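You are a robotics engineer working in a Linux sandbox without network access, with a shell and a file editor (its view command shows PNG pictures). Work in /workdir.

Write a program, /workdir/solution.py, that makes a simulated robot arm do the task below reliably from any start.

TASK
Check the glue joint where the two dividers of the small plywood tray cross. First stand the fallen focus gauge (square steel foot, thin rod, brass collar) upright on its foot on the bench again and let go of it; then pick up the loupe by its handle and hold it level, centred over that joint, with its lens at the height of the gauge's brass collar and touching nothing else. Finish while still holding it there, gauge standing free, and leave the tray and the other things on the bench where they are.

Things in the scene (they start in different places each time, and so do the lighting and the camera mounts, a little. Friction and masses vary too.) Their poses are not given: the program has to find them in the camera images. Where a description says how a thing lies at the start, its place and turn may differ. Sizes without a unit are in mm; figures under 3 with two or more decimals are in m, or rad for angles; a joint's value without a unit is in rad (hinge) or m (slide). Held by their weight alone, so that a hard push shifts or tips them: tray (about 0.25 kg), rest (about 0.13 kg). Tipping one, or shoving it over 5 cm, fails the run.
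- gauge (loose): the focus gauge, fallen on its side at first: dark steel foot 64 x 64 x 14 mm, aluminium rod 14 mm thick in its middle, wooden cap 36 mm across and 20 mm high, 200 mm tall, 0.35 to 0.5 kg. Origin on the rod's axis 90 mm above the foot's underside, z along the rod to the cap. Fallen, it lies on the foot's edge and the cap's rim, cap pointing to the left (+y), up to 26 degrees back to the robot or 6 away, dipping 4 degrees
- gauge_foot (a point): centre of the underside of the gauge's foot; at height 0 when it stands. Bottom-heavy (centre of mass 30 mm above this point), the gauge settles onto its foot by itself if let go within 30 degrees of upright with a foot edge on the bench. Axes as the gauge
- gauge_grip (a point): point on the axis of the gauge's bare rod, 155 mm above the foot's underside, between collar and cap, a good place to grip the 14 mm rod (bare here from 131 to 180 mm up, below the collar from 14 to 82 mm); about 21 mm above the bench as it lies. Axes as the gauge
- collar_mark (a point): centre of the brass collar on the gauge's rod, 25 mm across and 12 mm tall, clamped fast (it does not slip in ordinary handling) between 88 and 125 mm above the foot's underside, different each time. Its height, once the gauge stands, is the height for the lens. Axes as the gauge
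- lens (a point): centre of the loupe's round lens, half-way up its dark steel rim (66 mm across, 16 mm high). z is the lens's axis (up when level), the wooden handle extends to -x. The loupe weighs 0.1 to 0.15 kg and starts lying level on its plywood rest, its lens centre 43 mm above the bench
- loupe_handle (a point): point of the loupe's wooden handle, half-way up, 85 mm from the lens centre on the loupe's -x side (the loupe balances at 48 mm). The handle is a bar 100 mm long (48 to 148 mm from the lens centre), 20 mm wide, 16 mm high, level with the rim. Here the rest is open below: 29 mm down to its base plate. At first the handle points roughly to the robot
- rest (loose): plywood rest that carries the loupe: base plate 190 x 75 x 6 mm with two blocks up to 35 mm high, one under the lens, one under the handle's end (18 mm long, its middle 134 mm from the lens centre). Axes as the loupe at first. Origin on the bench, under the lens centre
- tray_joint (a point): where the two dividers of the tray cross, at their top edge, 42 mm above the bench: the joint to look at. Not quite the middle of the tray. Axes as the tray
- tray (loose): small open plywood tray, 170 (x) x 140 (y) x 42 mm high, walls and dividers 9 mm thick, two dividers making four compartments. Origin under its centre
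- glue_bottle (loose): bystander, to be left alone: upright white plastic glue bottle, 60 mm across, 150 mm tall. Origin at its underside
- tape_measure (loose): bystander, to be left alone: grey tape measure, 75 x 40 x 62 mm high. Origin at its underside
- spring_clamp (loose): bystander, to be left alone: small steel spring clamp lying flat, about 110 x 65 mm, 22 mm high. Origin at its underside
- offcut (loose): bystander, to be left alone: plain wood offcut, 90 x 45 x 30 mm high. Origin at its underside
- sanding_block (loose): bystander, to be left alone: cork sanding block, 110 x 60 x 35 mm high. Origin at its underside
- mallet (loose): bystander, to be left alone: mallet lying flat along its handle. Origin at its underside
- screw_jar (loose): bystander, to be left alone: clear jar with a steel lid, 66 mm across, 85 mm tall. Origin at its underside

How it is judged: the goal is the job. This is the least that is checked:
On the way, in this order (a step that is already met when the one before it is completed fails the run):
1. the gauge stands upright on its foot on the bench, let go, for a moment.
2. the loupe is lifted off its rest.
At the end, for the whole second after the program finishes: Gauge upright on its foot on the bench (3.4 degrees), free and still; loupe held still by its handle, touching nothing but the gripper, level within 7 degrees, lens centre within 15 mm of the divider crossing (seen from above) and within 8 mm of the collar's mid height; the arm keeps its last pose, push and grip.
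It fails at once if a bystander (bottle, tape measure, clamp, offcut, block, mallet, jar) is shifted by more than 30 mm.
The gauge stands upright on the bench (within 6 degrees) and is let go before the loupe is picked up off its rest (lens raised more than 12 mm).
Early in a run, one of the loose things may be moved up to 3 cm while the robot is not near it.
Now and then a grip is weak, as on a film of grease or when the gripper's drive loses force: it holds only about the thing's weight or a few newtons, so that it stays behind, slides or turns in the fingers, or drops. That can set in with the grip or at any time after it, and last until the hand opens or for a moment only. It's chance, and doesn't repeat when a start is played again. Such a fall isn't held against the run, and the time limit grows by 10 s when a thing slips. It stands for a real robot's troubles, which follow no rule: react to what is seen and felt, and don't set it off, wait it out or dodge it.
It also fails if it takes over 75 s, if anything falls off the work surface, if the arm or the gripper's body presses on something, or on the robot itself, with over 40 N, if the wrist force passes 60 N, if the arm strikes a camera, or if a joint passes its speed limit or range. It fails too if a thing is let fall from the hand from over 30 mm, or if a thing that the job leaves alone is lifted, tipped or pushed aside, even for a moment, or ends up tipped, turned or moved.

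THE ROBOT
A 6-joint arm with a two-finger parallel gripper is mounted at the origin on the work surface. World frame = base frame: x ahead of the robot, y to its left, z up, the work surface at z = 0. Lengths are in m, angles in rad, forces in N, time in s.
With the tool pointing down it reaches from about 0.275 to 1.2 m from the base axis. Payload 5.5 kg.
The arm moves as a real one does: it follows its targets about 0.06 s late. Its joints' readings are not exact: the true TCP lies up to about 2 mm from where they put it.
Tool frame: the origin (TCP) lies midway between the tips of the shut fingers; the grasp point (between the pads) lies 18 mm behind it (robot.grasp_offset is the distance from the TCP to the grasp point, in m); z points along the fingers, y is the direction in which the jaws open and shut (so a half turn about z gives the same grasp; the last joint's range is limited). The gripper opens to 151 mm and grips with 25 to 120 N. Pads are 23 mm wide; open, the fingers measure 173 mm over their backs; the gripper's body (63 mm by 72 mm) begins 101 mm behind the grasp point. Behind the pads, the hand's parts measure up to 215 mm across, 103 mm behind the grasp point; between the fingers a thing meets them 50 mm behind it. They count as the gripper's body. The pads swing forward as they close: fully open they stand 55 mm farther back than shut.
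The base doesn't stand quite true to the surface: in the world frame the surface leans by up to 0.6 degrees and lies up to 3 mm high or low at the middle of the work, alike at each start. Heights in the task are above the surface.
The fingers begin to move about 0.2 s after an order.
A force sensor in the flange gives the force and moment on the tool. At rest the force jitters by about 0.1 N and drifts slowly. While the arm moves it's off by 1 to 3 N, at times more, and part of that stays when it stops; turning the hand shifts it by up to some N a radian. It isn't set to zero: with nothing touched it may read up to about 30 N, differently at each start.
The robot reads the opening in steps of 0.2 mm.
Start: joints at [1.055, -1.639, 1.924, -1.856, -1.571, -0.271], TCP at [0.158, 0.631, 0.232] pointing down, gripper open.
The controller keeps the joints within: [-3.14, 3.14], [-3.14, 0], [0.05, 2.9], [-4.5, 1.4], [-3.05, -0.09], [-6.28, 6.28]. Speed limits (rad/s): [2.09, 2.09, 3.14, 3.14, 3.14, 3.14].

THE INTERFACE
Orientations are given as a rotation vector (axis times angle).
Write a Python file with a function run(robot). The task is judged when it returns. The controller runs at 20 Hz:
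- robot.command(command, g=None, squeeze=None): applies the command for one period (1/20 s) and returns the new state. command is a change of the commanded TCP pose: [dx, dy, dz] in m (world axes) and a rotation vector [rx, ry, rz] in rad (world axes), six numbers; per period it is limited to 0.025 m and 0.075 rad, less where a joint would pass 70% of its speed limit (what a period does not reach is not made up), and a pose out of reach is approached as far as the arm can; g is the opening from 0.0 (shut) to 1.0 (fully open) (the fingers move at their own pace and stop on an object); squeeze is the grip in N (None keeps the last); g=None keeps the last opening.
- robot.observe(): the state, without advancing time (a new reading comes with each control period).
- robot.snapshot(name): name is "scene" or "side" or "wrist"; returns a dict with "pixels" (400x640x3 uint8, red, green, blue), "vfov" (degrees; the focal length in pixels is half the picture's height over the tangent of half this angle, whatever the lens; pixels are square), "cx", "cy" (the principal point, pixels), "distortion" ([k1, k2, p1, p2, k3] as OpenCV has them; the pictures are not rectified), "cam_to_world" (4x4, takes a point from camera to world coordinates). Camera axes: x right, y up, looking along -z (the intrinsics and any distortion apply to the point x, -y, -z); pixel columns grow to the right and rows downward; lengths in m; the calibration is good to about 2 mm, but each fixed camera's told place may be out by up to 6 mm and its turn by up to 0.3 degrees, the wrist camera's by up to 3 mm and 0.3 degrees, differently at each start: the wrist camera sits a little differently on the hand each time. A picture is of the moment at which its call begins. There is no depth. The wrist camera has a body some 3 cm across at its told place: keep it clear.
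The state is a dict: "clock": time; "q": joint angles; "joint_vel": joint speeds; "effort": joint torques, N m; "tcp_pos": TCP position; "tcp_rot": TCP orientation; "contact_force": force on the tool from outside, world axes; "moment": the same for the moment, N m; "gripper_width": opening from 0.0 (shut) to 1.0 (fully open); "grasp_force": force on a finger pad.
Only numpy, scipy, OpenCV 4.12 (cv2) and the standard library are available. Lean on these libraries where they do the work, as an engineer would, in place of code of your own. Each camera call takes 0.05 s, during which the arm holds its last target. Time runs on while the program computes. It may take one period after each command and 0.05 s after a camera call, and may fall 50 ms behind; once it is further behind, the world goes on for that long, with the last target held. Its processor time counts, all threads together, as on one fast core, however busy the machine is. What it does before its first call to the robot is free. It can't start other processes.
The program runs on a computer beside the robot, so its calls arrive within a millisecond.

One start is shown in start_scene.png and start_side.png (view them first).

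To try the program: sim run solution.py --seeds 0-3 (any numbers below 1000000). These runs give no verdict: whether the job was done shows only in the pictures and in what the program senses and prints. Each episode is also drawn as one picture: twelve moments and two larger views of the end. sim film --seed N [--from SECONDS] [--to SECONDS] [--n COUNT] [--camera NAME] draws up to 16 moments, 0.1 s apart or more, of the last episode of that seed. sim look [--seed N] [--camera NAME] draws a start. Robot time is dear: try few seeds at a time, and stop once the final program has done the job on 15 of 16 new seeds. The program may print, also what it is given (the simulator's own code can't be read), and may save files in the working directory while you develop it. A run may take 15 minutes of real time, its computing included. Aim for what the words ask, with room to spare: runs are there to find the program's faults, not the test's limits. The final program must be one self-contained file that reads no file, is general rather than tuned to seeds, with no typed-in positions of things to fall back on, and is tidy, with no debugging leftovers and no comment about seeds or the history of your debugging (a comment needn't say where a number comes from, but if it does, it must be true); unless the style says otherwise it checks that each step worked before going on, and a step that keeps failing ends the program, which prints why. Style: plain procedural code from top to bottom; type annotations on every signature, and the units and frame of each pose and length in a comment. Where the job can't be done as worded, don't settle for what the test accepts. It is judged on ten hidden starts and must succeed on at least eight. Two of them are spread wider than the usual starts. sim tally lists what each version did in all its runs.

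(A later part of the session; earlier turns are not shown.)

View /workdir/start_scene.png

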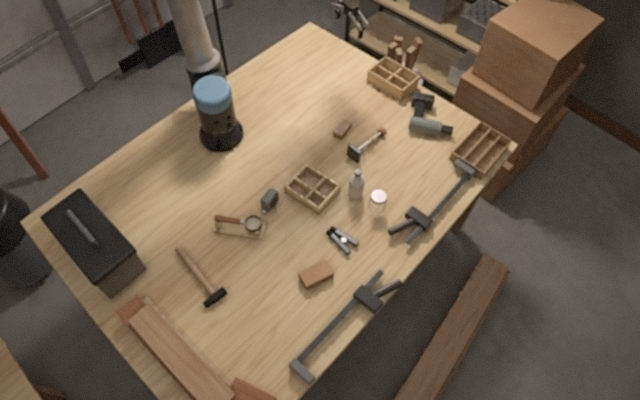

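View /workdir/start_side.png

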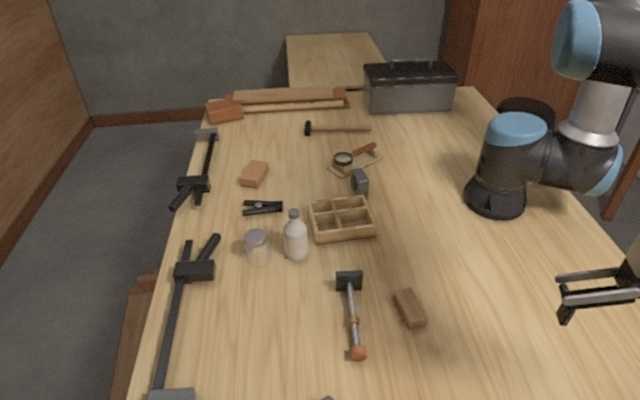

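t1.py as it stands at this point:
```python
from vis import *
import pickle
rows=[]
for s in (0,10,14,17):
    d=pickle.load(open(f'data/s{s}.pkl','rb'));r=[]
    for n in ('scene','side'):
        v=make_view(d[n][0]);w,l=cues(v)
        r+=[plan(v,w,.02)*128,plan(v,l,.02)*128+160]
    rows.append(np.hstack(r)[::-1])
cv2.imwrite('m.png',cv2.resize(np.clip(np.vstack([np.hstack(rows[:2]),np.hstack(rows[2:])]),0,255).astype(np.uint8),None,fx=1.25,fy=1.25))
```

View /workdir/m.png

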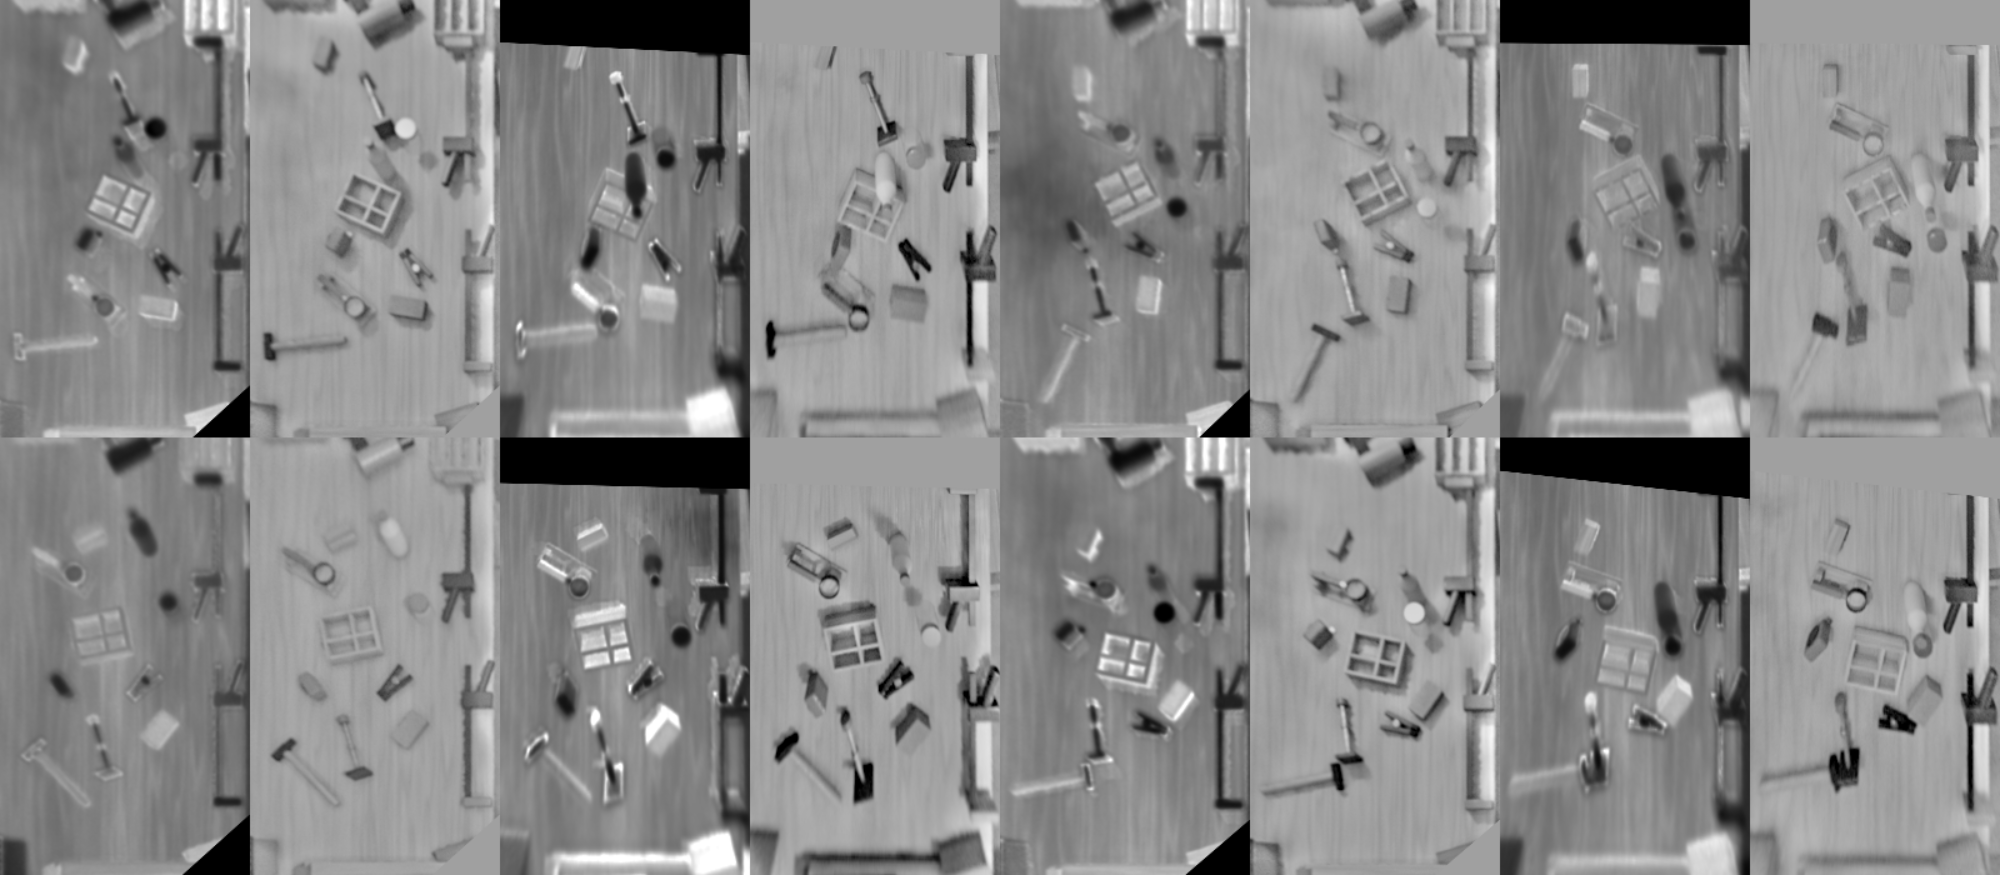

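```bash
cd /workdir; cat > vis.py <<'E'
import numpy as np, cv2
from typing import NamedTuple
from scipy.spatial.transform import Rotation
class View(NamedTuple):
    P: np.ndarray
    eye: np.ndarray
    rgb: np.ndarray
    cues: np.ndarray
CELL=.004
HAND_MASK=np.array([[275,190],[365,190],[430,215],[520,400],[120,400],[210,215]])
def make_view(shot, shift=np.zeros(3), hand=False):
    px=shot['pixels'];h,w=px.shape[:2]
    f=h/2/np.tan(np.radians(shot['vfov'])/2)
    K=np.array([[f,0,shot['cx']],[0,f,shot['cy']],[0,0,1]])
    rgb=cv2.undistort(px,K,np.asarray(shot['distortion'],float))
    T=np.array(shot['cam_to_world'])@np.diag([1.,-1,-1,1]);T[:3,3]+=T[:3,:3]@shift
    P=K@np.linalg.inv(T)[:3]
    small=cv2.resize(rgb,None,fx=.125,fy=.125,interpolation=cv2.INTER_AREA)
    bg=np.log(cv2.resize(cv2.medianBlur(small,21 if hand else 11),(w,h)).astype(np.float32)+8)
    d=np.log(rgb.astype(np.float32)+8)-bg
    light=d.mean(2);warm=(d[...,0]-d[...,2])/max(.2,np.median((bg[...,0]-bg[...,2])[100:300,200:440]))
    valid=np.ones((h,w),np.float32)
    if hand: cv2.fillPoly(valid,[HAND_MASK],0)
    return View(P,T[:3,3],rgb,np.dstack([np.clip(light,-1,.4)*valid,np.clip(warm,-1,1)*valid,valid]))
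def plan(v,z,box):
    H=v.P@np.array([[CELL,0,box[0]],[0,CELL,box[1]],[0,0,z],[0,0,1]])
    return cv2.warpPerspective(v.cues,H,(round((box[2]-box[0])/CELL),round((box[3]-box[1])/CELL)),flags=cv2.INTER_LINEAR|cv2.WARP_INVERSE_MAP)
def grid(xs,ys): return np.array([(x,y) for x in xs for y in ys],float)/1000
def arc(r,a0,a1,n):
    a=np.radians(np.linspace(a0,a1,n));return r/1000*np.c_[np.cos(a),np.sin(a)]
L,W=0,1
ROD=[-60,-45,-30,-15,45,58,70]
GAUGE=[(L,.040,grid([-83],[-22,-11,0]),grid([-60,-40],[-25]),-.5),(L,.040,grid([-83],[0,11,22]),grid([-60,-40],[25]),-.5),
 (W,.027,grid(ROD[:4],[0]),grid(ROD[:4],[-18,18]),-.35),(W,.024,grid(ROD[4:],[0]),grid(ROD[4:],[-18,18]),-.35),
 (W,.024,grid([97,104],[-6,6]),grid([60,70],[0]),.6),(L,.024,grid([97,104],[-8,8]),grid([100,122],[-30,30]),-.25)]
LOUPE=[(L,.004,arc(30,a,a+60,3),np.r_[arc(16,a,a+60,2),arc(43,a,a+60,2)],-.35) for a in (15,105,195,285)]+[
 (W,.004,grid([-65,-85,-105,-125,-140],[0]),grid([-8,8],[-8,8]),.5),(L,.004,grid([-65,-85,-105,-125,-140],[-4,4]),grid([-65,-85,-105,-125,-140],[-24,24]),-.25)]
TRAY=[(L,0,grid([s*80.5],[-45,-25,25,45]),grid([s*69],[-45,-25,25,45]),.2) for s in(-1,1)]+[(L,0,grid([-60,-35,35,60],[s*65.5]),grid([-60,-35,35,60],[s*54]),.2) for s in (-1,1)]
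def search(views,template,box,yaws,z=0):
    pad=40
    big=(box[0]-pad*CELL,box[1]-pad*CELL,box[2]+pad*CELL,box[3]+pad*CELL)
    maps={}
    for h in {t[1] for t in template}:
        m=sum(plan(v,z+h,big) for v in views)
        maps[h]=[np.ascontiguousarray(m[...,k]/np.maximum(m[...,2],1)) for k in (0,1)]
    ny,nx=m.shape[0]-2*pad,m.shape[1]-2*pad
    best=np.zeros((ny,nx),np.float32);by=best.copy()
    for a in yaws:
        R=np.array([[np.cos(a),np.sin(a)],[-np.sin(a),np.cos(a)]])
        sc=np.ones((ny,nx),np.float32)
        for cue,h,on,off,full in template:
            mean=[sum(maps[h][cue][j:j+ny,i:i+nx] for i,j in np.rint(p@R/CELL).astype(int)+pad)/len(p) for p in (on,off)]
            sc*=np.tanh(np.maximum((mean[0]-mean[1])/full,0))+.05
        by[sc>best]=a;best=np.maximum(best,sc)
    best=best**(1/len(template));out=[]
    for _ in range(3):
        _,s,_,(i,j)=cv2.minMaxLoc(best);out.append((s,box[0]+i*CELL,box[1]+j*CELL,float(by[j,i])));cv2.circle(best,(i,j),12,0,-1)
    return out
BOX=(.3,-.6,.85,.6)
E
cat > t1.py <<'E'
from vis import *
import pickle,time
np.set_printoptions(precision=2,suppress=True)
for s in range(20):
    if s==2: continue
    d=pickle.load(open(f'data/s{s}.pkl','rb'));t=time.time()
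    vs=[make_view(d[n][0]) for n in ('scene','side')]
    r=[search(vs,GAUGE,BOX,np.radians(np.arange(40,141,4))),search(vs,LOUPE,BOX,np.radians(np.arange(-70,71,7)),.043),search(vs,TRAY,BOX,np.radians(np.arange(-90,90,5)),.042)]
    print(s,*['%.2f/%.2f (%.3f %.3f %4.0f) |'%(a[0][0],a[1][0],a[0][1],a[0][2],np.degrees(a[0][3])) for a in r],'%.2f'%(time.time()-t))
E
python3 t1.py
```

```text
0 0.97/0.62 (0.604 0.360  112) | 0.71/0.59 (0.548 -0.280  -42) | 0.96/0.74 (0.580 0.044  -25) | 0.27
1 0.80/0.61 (0.636 0.200   72) | 0.65/0.54 (0.536 -0.208   35) | 1.01/0.83 (0.556 -0.040   15) | 0.22
3 0.92/0.61 (0.528 0.368   88) | 0.85/0.63 (0.540 -0.228   -7) | 0.94/0.75 (0.684 -0.008  -20) | 0.19
4 0.87/0.55 (0.540 0.324   76) | 0.71/0.48 (0.620 -0.308  -21) | 0.95/0.77 (0.552 0.120   15) | 0.20
5 0.87/0.59 (0.540 -0.380   92) | 0.67/0.57 (0.568 0.388  -21) | 0.99/0.87 (0.680 0.020   -5) | 0.19
6 0.85/0.58 (0.488 -0.196   92) | 0.63/0.62 (0.516 0.312   35) | 0.98/0.80 (0.548 0.112   15) | 0.19
7 0.91/0.57 (0.536 0.232  120) | 0.76/0.57 (0.520 -0.184  -21) | 0.89/0.83 (0.500 -0.004  -35) | 0.20
8 0.78/0.53 (0.612 -0.276   92) | 0.59/0.53 (0.468 0.328  -63) | 0.94/0.81 (0.580 0.104   15) | 0.19
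9 0.80/0.62 (0.488 -0.228   92) | 0.66/0.53 (0.488 0.236   14) | 0.98/0.81 (0.608 0.064  -15) | 0.19
10 0.78/0.52 (0.520 -0.252  104) | 0.56/0.45 (0.596 0.256  -28) | 0.90/0.71 (0.600 0.084   30) | 0.21
11 0.81/0.51 (0.420 -0.272   72) | 0.59/0.49 (0.620 0.288   -7) | 0.91/0.73 (0.616 -0.100  -30) | 0.19
12 0.90/0.69 (0.460 0.304  124) | 0.79/0.63 (0.596 -0.280  -49) | 0.98/0.90 (0.544 0.104    5) | 0.19
13 0.92/0.58 (0.488 0.396   88) | 0.81/0.56 (0.424 -0.208   28) | 1.00/0.73 (0.584 0.136   15) | 0.19
14 0.86/0.55 (0.532 -0.304  108) | 0.85/0.49 (0.456 0.244  -35) | 0.91/0.82 (0.532 0.056   10) | 0.19
15 0.93/0.83 (0.540 -0.216  108) | 0.85/0.57 (0.488 0.272   28) | 1.01/0.84 (0.664 0.012    5) | 0.19
16 0.91/0.58 (0.484 0.372  100) | 0.95/0.68 (0.528 -0.216    7) | 1.03/0.97 (0.624 0.080   10) | 0.19
17 0.88/0.55 (0.508 -0.252   96) | 0.65/0.64 (0.540 0.204  -35) | 1.00/0.77 (0.600 -0.012  -15) | 0.19
18 0.77/0.54 (0.564 -0.332   84) | 0.56/0.52 (0.596 0.340   14) | 0.99/0.87 (0.576 0.068  -10) | 0.19
19 0.88/0.73 (0.472 -0.184  128) | 0.83/0.47 (0.548 0.336   14) | 0.98/0.80 (0.568 -0.020  -20) | 0.20
```

```bash
cd /workdir; cat vis.py > col.py; cat >> col.py <<'E'
import pickle
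from scipy.spatial.transform import Slerp
def pose(p,R):
    T=np.eye(4);T[:3,:3]=R;T[:3,3]=p;return T
def tcp(robot):
    s=robot.observe();return pose(s['tcp_pos'],Rotation.from_rotvec(s['tcp_rot']).as_matrix())
def down(yaw,tilt=0): return Rotation.from_euler('ZYX',[yaw,tilt,np.pi]).as_matrix()
def move(robot,path,g=None,v=.4,w=1.1):
    Ts=np.array([tcp(robot)]+path);R=Rotation.from_matrix(Ts[:,:3,:3]);p=Ts[:,:3,3]
    dt=np.maximum(np.linalg.norm(np.diff(p,axis=0),axis=1)/v,(R[1:]*R[:-1].inv()).magnitude()/w)+1e-6
    t=np.r_[0,np.cumsum(dt)];n=int(t[-1]/.05)+1;k=np.hanning(9)
    sp=np.convolve(np.ones(n),k[1:-1]);u=np.r_[0,np.cumsum(sp)];u=np.clip(u/u[-1]*t[-1],0,t[-1])
    P=np.c_[[np.interp(u,t,p[:,i]) for i in range(3)]].T;Q=Slerp(t,R)(u)
    for d in np.c_[np.diff(P,axis=0),(Q[1:]*Q[:-1].inv()).as_rotvec()]: robot.command(d,g=g)
    e=[]
    for i in range(5):
        s=robot.command(np.zeros(6));e.append(round(1000*np.linalg.norm(s['tcp_pos']-p[-1]),1))
    print('t %.1f'%s['clock'],e,np.round(s['q'],2),np.round(s['contact_force'],1))
def run(robot):
    out={}
    def snap(k): out[k]={n:robot.snapshot(n) for n in ('wrist','scene','side')};out[k]['tcp']=tcp(robot)
    snap('start')
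    move(robot,[pose([.35,.5,.38],down(.7)),pose([.6,.22,.40],down(0))],g=0);snap('a')
    move(robot,[pose([.6,-.22,.40],down(0))]);snap('b')
    vs=[make_view(out['start'][n]) for n in ('scene','side')]+[make_view(out[k]['wrist'],hand=True) for k in 'ab']
    g,l,t=[search(vs,GAUGE,BOX,np.radians(np.arange(40,141,4)))[0],search(vs,LOUPE,BOX,np.radians(np.arange(-70,71,7)),.043)[0],search(vs,TRAY,BOX,np.radians(np.arange(-90,90,5)),.042)[0]]
    out['coarse']=(g,l,t);print(g,l,t)
    def at(o,dx,z): return [o[1]+dx*np.cos(o[3]),o[2]+dx*np.sin(o[3]),z]
    move(robot,[pose(at(l,-.07,.2),down(l[3]))],g=.28);snap('l1')
    move(robot,[pose(at(l,-.07,.1),down(l[3]))]);snap('l2')
    move(robot,[pose(at(l,-.07,.2),down(l[3])),pose([t[1]-.08,t[2],.2],down(0))]);snap('t1')
    move(robot,[pose(at(g,.12,.2),down(g[3]-np.pi,-.35))]);snap('g1')
    move(robot,[pose(at(g,.13,.11),down(g[3]-np.pi,-.6))]);snap('g2')
    pickle.dump(out,open('data/c_%.5f.pkl'%out['start']['scene']['cam_to_world'][0][3],'wb'))
E
for s in 8 10 17 12; do sim run col.py --seeds $s; mv data/c_*.pkl data/c$s.pkl; done
```

```text
seed 8: ran (14.52 s, 0.33 s of it while the program computed)
  peaks (forces smoothed over 0.04 s; joint_speed as a share of its limit): {'wrist_N': 8.66, 'joint_speed': 0.5}
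  printed:
    t 2.4 [np.float64(0.4), np.float64(0.4), np.float64(0.2), np.float64(0.1), np.float64(0.1)] [ 0.08 -1.7   1.68 -1.55 -1.57  0.08] [-1.8  8.1 10.7]
    t 4.2 [np.float64(0.4), np.float64(0.4), np.float64(0.2), np.float64(0.1), np.float64(0.1)] [-0.63 -1.7   1.68 -1.55 -1.57 -0.63] [-2.7  7.5 10.9]
    (0.823563814163208, 0.624, -0.26799999999999996, 1.535889744758606) (0.6179159283638, 0.45999999999999996, 0.32800000000000007, -1.2217304706573486) (0.9034762978553772, 0.5800000000000001, 0.10399999999999998, 0.2617993950843811)
    t 6.9 [np.float64(0.4), np.float64(0.4), np.float64(0.2), np.float64(0.1), np.float64(0.1)] [ 0.43 -1.73  2.06 -1.9  -1.57  1.66] [ 3.2 10.3 11.2]
    t 7.8 [np.float64(1.0), np.float64(0.7), np.float64(0.3), np.float64(0.1), np.float64(0.0)] [ 0.43 -1.65  2.19 -2.11 -1.57  1.66] [ 3.  11.6 11.8]
    t 9.9 [np.float64(0.1), np.float64(0.2), np.float64(0.2), np.float64(0.1), np.float64(0.0)] [-0.14 -1.88  2.17 -1.86 -1.57 -0.14] [-2.1  7.6 11.1]
    t 12.1 [np.float64(0.2), np.float64(0.1), np.float64(0.2), np.float64(0.1), np.float64(0.0)] [-0.3  -1.63  2.04 -2.08 -1.91  1.29] [ 4.5 10.5  9.1]
    t 13.1 [np.float64(1.5), np.float64(1.1), np.float64(0.4), np.float64(0.2), np.float64(0.1)] [-0.14 -1.48  2.16 -2.32 -2.17  1.45] [ 5.1 11.1  7.6]
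seed 8 drawn, picture: /workdir/pics/film_22_8.png
1 run
seed 10: ran (13.43 s, 0.33 s of it while the program computed)
  peaks (forces smoothed over 0.04 s; joint_speed as a share of its limit): {'wrist_N': 11.16, 'joint_speed': 0.55}
  printed:
    t 2.4 [np.float64(0.4), np.float64(0.4), np.float64(0.2), np.float64(0.1), np.float64(0.1)] [ 0.08 -1.7   1.68 -1.55 -1.57  0.08] [ 5.9 24.3 13.4]
    t 4.2 [np.float64(0.4), np.float64(0.4), np.float64(0.3), np.float64(0.1), np.float64(0.1)] [-0.63 -1.7   1.68 -1.55 -1.57 -0.63] [ 6.3 24.4 13. ]
    (0.8259658217430115, 0.52, -0.248, 1.8151423931121826) (0.6391481757164001, 0.592, 0.248, -0.48869219422340393) (0.8198478817939758, 0.6, 0.08400000000000007, 0.4363323152065277)
    t 6.6 [np.float64(0.5), np.float64(0.4), np.float64(0.2), np.float64(0.1), np.float64(0.1)] [ 0.19 -1.71  2.05 -1.91 -1.57  0.68] [ 7.3 23.8 13.8]
    t 7.6 [np.float64(0.9), np.float64(0.6), np.float64(0.3), np.float64(0.1), np.float64(0.0)] [ 0.19 -1.63  2.17 -2.11 -1.57  0.68] [ 6.7 24.1 13.3]
    t 9.1 [np.float64(0.2), np.float64(0.3), np.float64(0.2), np.float64(0.2), np.float64(0.0)] [-0.18 -1.85  2.15 -1.87 -1.57 -0.18] [ 6.4 24.2 14. ]
    t 11.0 [np.float64(0.1), np.float64(0.1), np.float64(0.0), np.float64(0.0), np.float64(0.1)] [-0.39 -1.95  2.31 -2.14 -1.85  0.91] [ 8.1 22.2 14.2]
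    t 12.0 [np.float64(1.6), np.float64(1.1), np.float64(0.5), np.float64(0.2), np.float64(0.0)] [-0.18 -1.8   2.51 -2.55 -2.11  1.07] [ 8.2 22.4 13.6]
seed 10 drawn, picture: /workdir/pics/film_23_10.png
1 run
seed 17: ran (13.42 s, 0.33 s of it while the program computed)
  peaks (forces smoothed over 0.04 s; joint_speed as a share of its limit): {'wrist_N': 9.58, 'joint_speed': 0.43}
  printed:
    t 2.4 [np.float64(0.4), np.float64(0.3), np.float64(0.2), np.float64(0.1), np.float64(0.0)] [ 0.08 -1.7   1.68 -1.55 -1.57  0.08] [19.4  1.7 -5.6]
    t 4.2 [np.float64(0.4), np.float64(0.4), np.float64(0.2), np.float64(0.1), np.float64(0.1)] [-0.63 -1.7   1.68 -1.55 -1.57 -0.63] [19.7  1.4 -6. ]
    (0.8835024237632751, 0.508, -0.25199999999999995, 1.7453292608261108) (0.691494345664978, 0.548, 0.19600000000000006, -0.24434609711170197) (0.9238929152488708, 0.6, -0.01200000000000001, -0.1745329201221466)
    t 6.5 [np.float64(0.5), np.float64(0.5), np.float64(0.3), np.float64(0.1), np.float64(0.1)] [ 0.08 -1.85  2.15 -1.87 -1.57  0.32] [20.6  0.4 -5.3]
    t 7.4 [np.float64(1.0), np.float64(0.6), np.float64(0.3), np.float64(0.1), np.float64(0.0)] [ 0.08 -1.77  2.29 -2.09 -1.57  0.32] [20.   1.1 -5.7]
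    t 9.0 [np.float64(0.3), np.float64(0.3), np.float64(0.2), np.float64(0.1), np.float64(0.1)] [-0.36 -1.86  2.16 -1.87 -1.57 -0.36] [19.7  1.4 -6.1]
    t 11.0 [np.float64(0.1), np.float64(0.0), np.float64(0.1), np.float64(0.0), np.float64(0.0)] [-0.38 -1.94  2.3  -2.12 -1.87  0.99] [19.3 -1.8 -5.3]
    t 12.0 [np.float64(1.5), np.float64(1.0), np.float64(0.5), np.float64(0.3), np.float64(0.1)] [-0.17 -1.79  2.49 -2.5  -2.13  1.16] [19.1 -2.2 -3.9]
seed 17 drawn, picture: /workdir/pics/film_24_17.png
1 run
seed 12: ran (12.78 s, 0.23 s of it while the program computed)
  peaks (forces smoothed over 0.04 s; joint_speed as a share of its limit): {'wrist_N': 9.58, 'joint_speed': 0.64}
  printed:
    t 2.4 [np.float64(0.4), np.float64(0.4), np.float64(0.2), np.float64(0.1), np.float64(0.1)] [ 0.08 -1.7   1.68 -1.55 -1.57  0.08] [ 5.3 18.9 -4.5]
    t 4.2 [np.float64(0.4), np.float64(0.4), np.float64(0.2), np.float64(0.1), np.float64(0.1)] [-0.63 -1.7   1.68 -1.55 -1.57 -0.63] [ 5.4 19.4 -4.5]
    (0.7383883595466614, 0.45999999999999996, 0.30000000000000004, 2.164208173751831) (0.8018940687179565, 0.592, -0.27599999999999997, -0.8552113175392151) (0.98737633228302, 0.544, 0.10799999999999998, 0.0)
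    t 5.9 [np.float64(0.7), np.float64(0.5), np.float64(0.3), np.float64(0.1), np.float64(0.1)] [-0.69 -1.73  2.06 -1.9  -1.57  0.17] [ 7.  18.9 -4.1]
    t 6.9 [np.float64(1.0), np.float64(0.6), np.float64(0.3), np.float64(0.1), np.float64(0.0)] [-0.69 -1.65  2.18 -2.11 -1.57  0.17] [ 7.3 18.9 -3.9]
    t 8.7 [np.float64(0.2), np.float64(0.3), np.float64(0.2), np.float64(0.1), np.float64(0.1)] [-0.15 -1.95  2.22 -1.84 -1.57 -0.15] [ 5.9 19.3 -4.2]
    t 10.4 [np.float64(0.3), np.float64(0.4), np.float64(0.2), np.float64(0.1), np.float64(0.0)] [ 0.73 -1.69  2.07 -1.9  -1.92  1.71] [ 8.  18.6 -4.4]
    t 11.3 [np.float64(1.3), np.float64(0.9), np.float64(0.4), np.float64(0.2), np.float64(0.1)] [ 0.89 -1.5   2.12 -1.99 -2.14  1.92] [ 6.8 18.1 -4.5]
seed 12 drawn, picture: /workdir/pics/film_25_12.png
1 run
```

```bash
cd /workdir; python3 -c "
import pickle,cv2,numpy as np
D=[pickle.load(open(f'data/c{s}.pkl','rb')) for s in (8,10,17)]
cv2.imwrite('m.png',np.vstack([np.hstack([d[k]['wrist']['pixels'][:,:,::-1] for d in D]) for k in ('a','l2','t1','g1','g2')]))"
```

View /workdir/m.png

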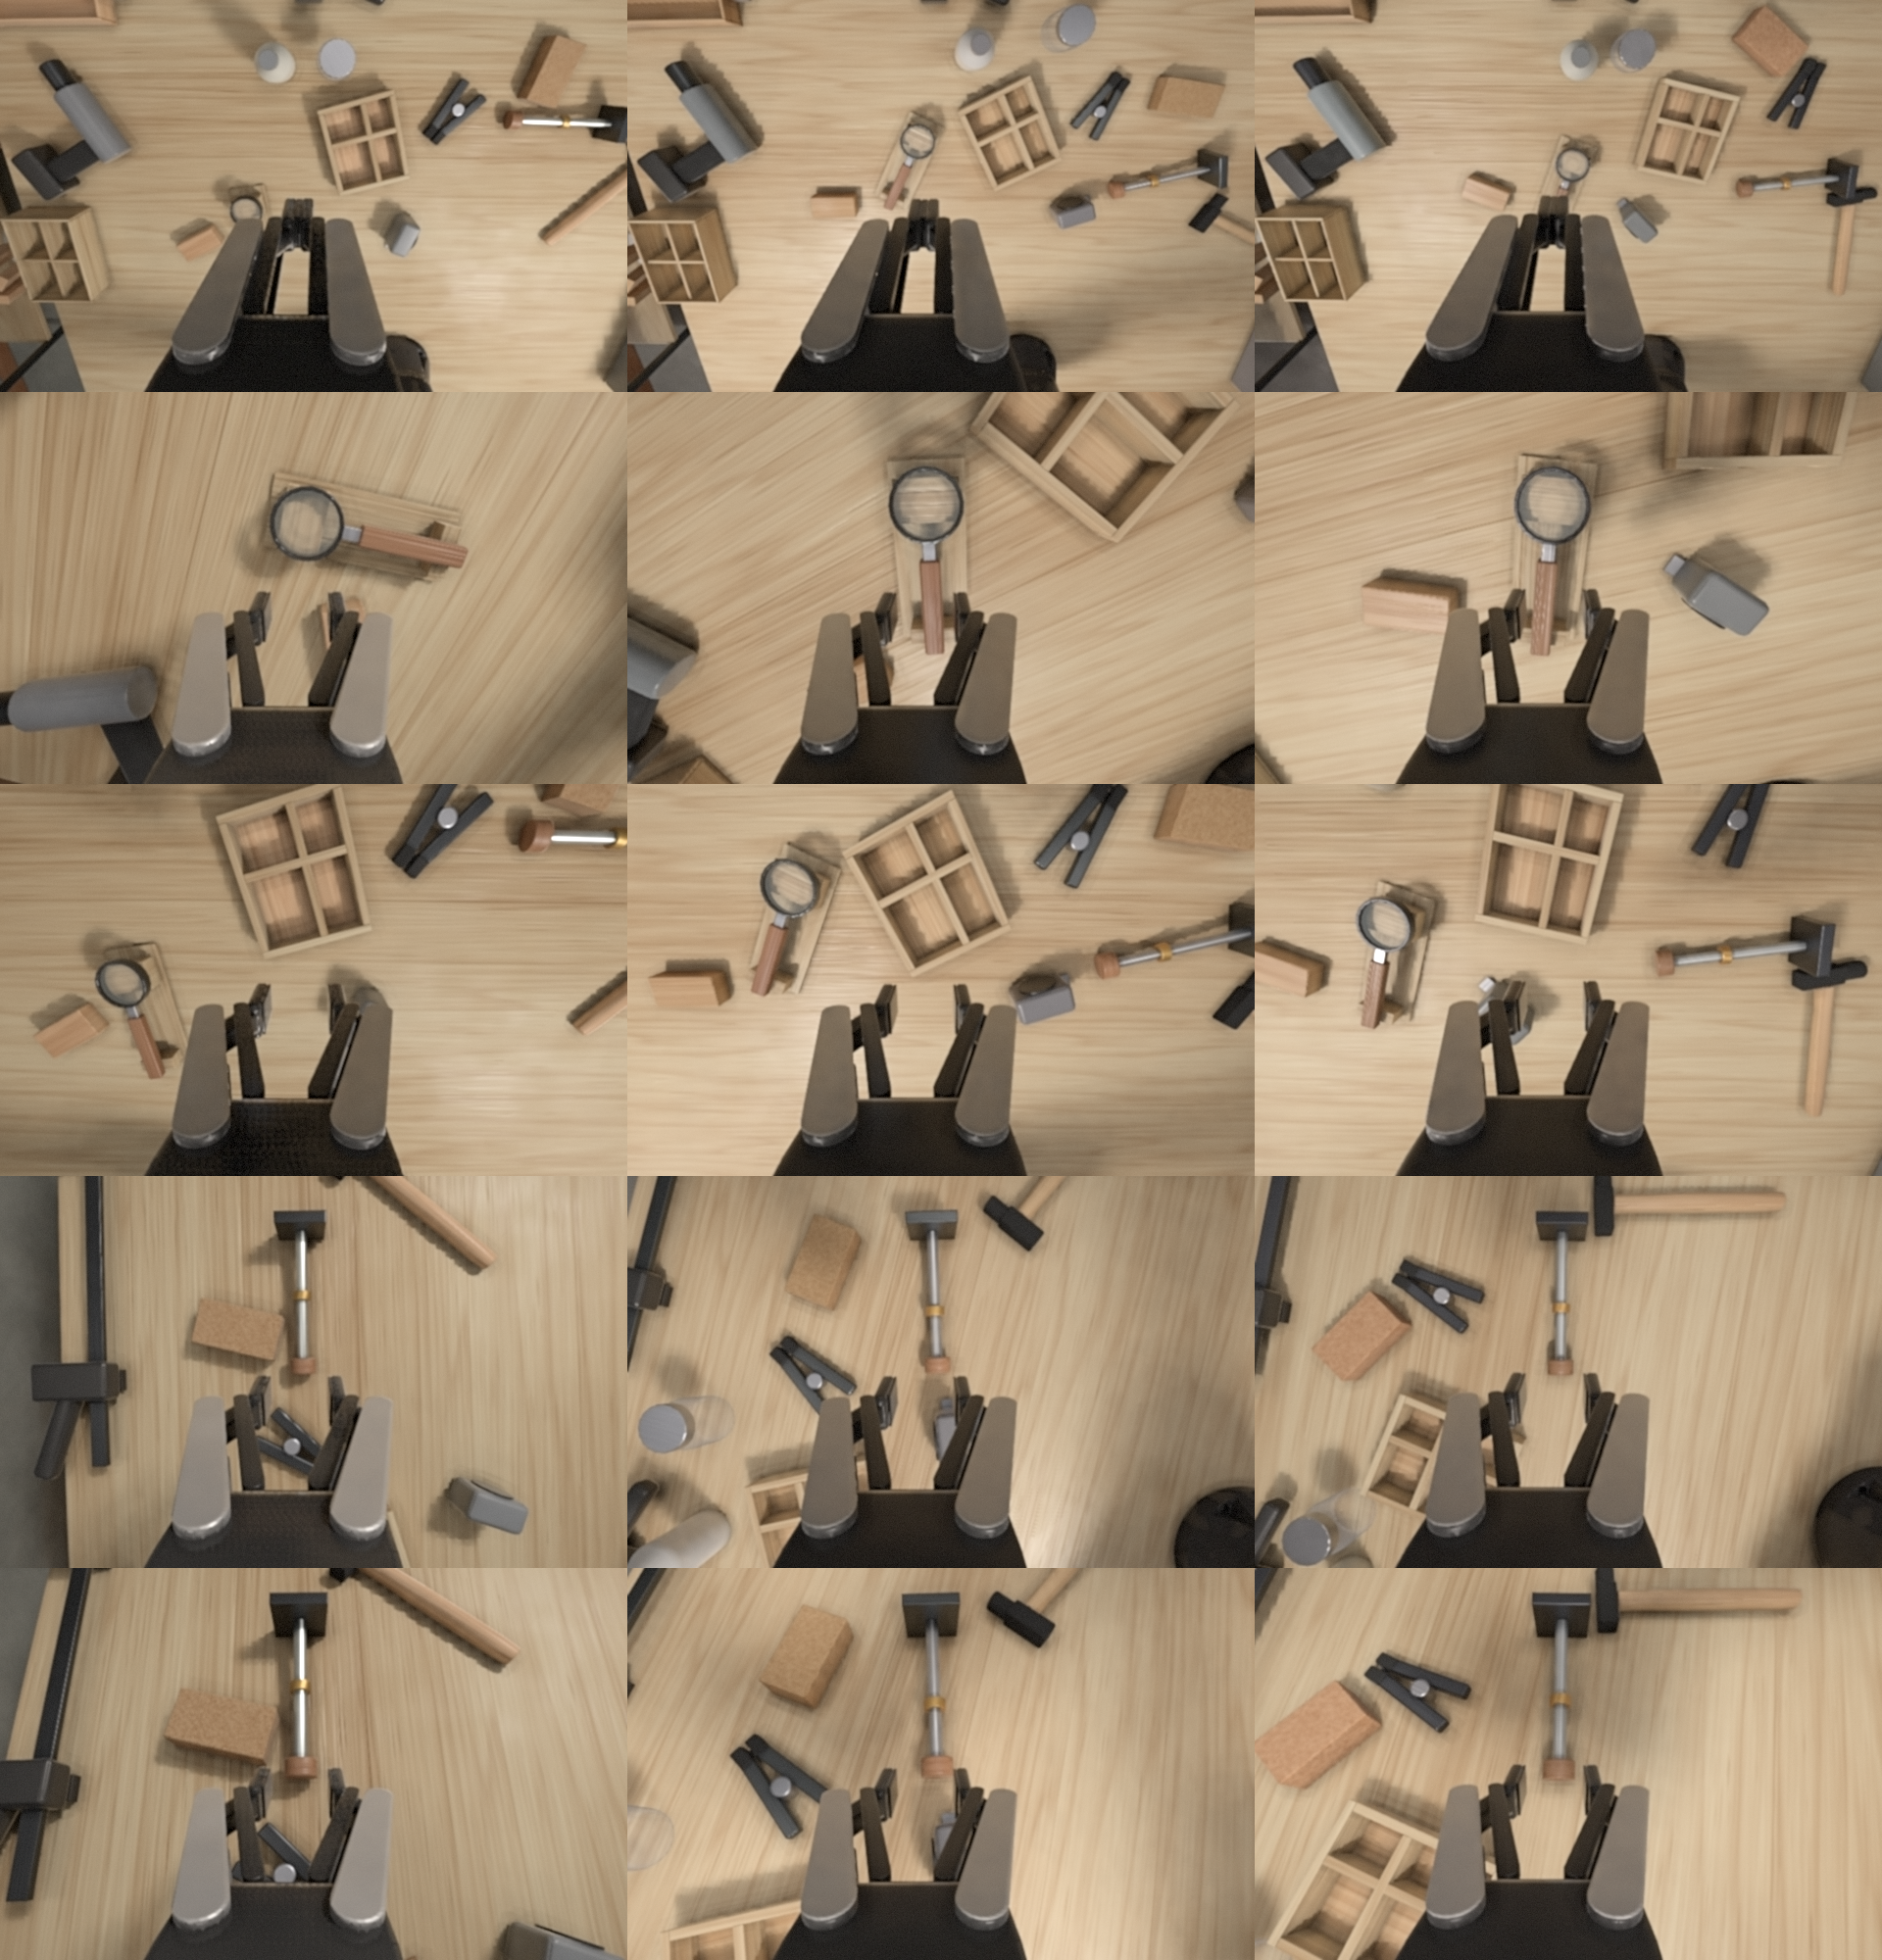

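```bash
cd /workdir; cat > t2.py <<'E'
from vis import *
import pickle
rows=[]
for s in (8,10,17,12):
    d=pickle.load(open(f'data/c{s}.pkl','rb'))
    a=d['start']['side']['pixels'].astype(int)
    rows.append(np.hstack([cv2.resize(np.clip(np.abs(d[k]['side']['pixels']-a)*4,0,255).astype(np.uint8),None,fx=.6,fy=.6) for k in ('a','b','l1','t1','g1')]))
cv2.imwrite('m.png',np.vstack(rows))
rows=[]
for s,k in ((8,'g1'),(17,'l2'),(10,'a'),(12,'g1')):
    d=pickle.load(open(f'data/c{s}.pkl','rb'));rgb=d[k]['wrist']['pixels']
    small=cv2.resize(rgb,None,fx=.125,fy=.125,interpolation=cv2.INTER_AREA)
    bg=np.log(cv2.resize(cv2.medianBlur(small,21),(640,400)).astype(np.float32)+8)
    x=np.log(cv2.GaussianBlur(rgb.astype(np.float32),(0,0),1.2)+8)-bg
    warm=x[...,0]-x[...,2];red=x[...,0]-x[...,1]-.3*warm
    rows.append(np.hstack([128+x.mean(2)*200,128+warm*400,128+red*1200])[:260])
cv2.imwrite('m2.png',np.clip(np.vstack(rows),0,255))
E
python3 t2.py
```

View /workdir/m.png

View /workdir/m2.png

```text
[ WARN:0@8.980] global loadsave.cpp:1063 imwrite_ Unsupported depth image for selected encoder is fallbacked to CV_8U.
```

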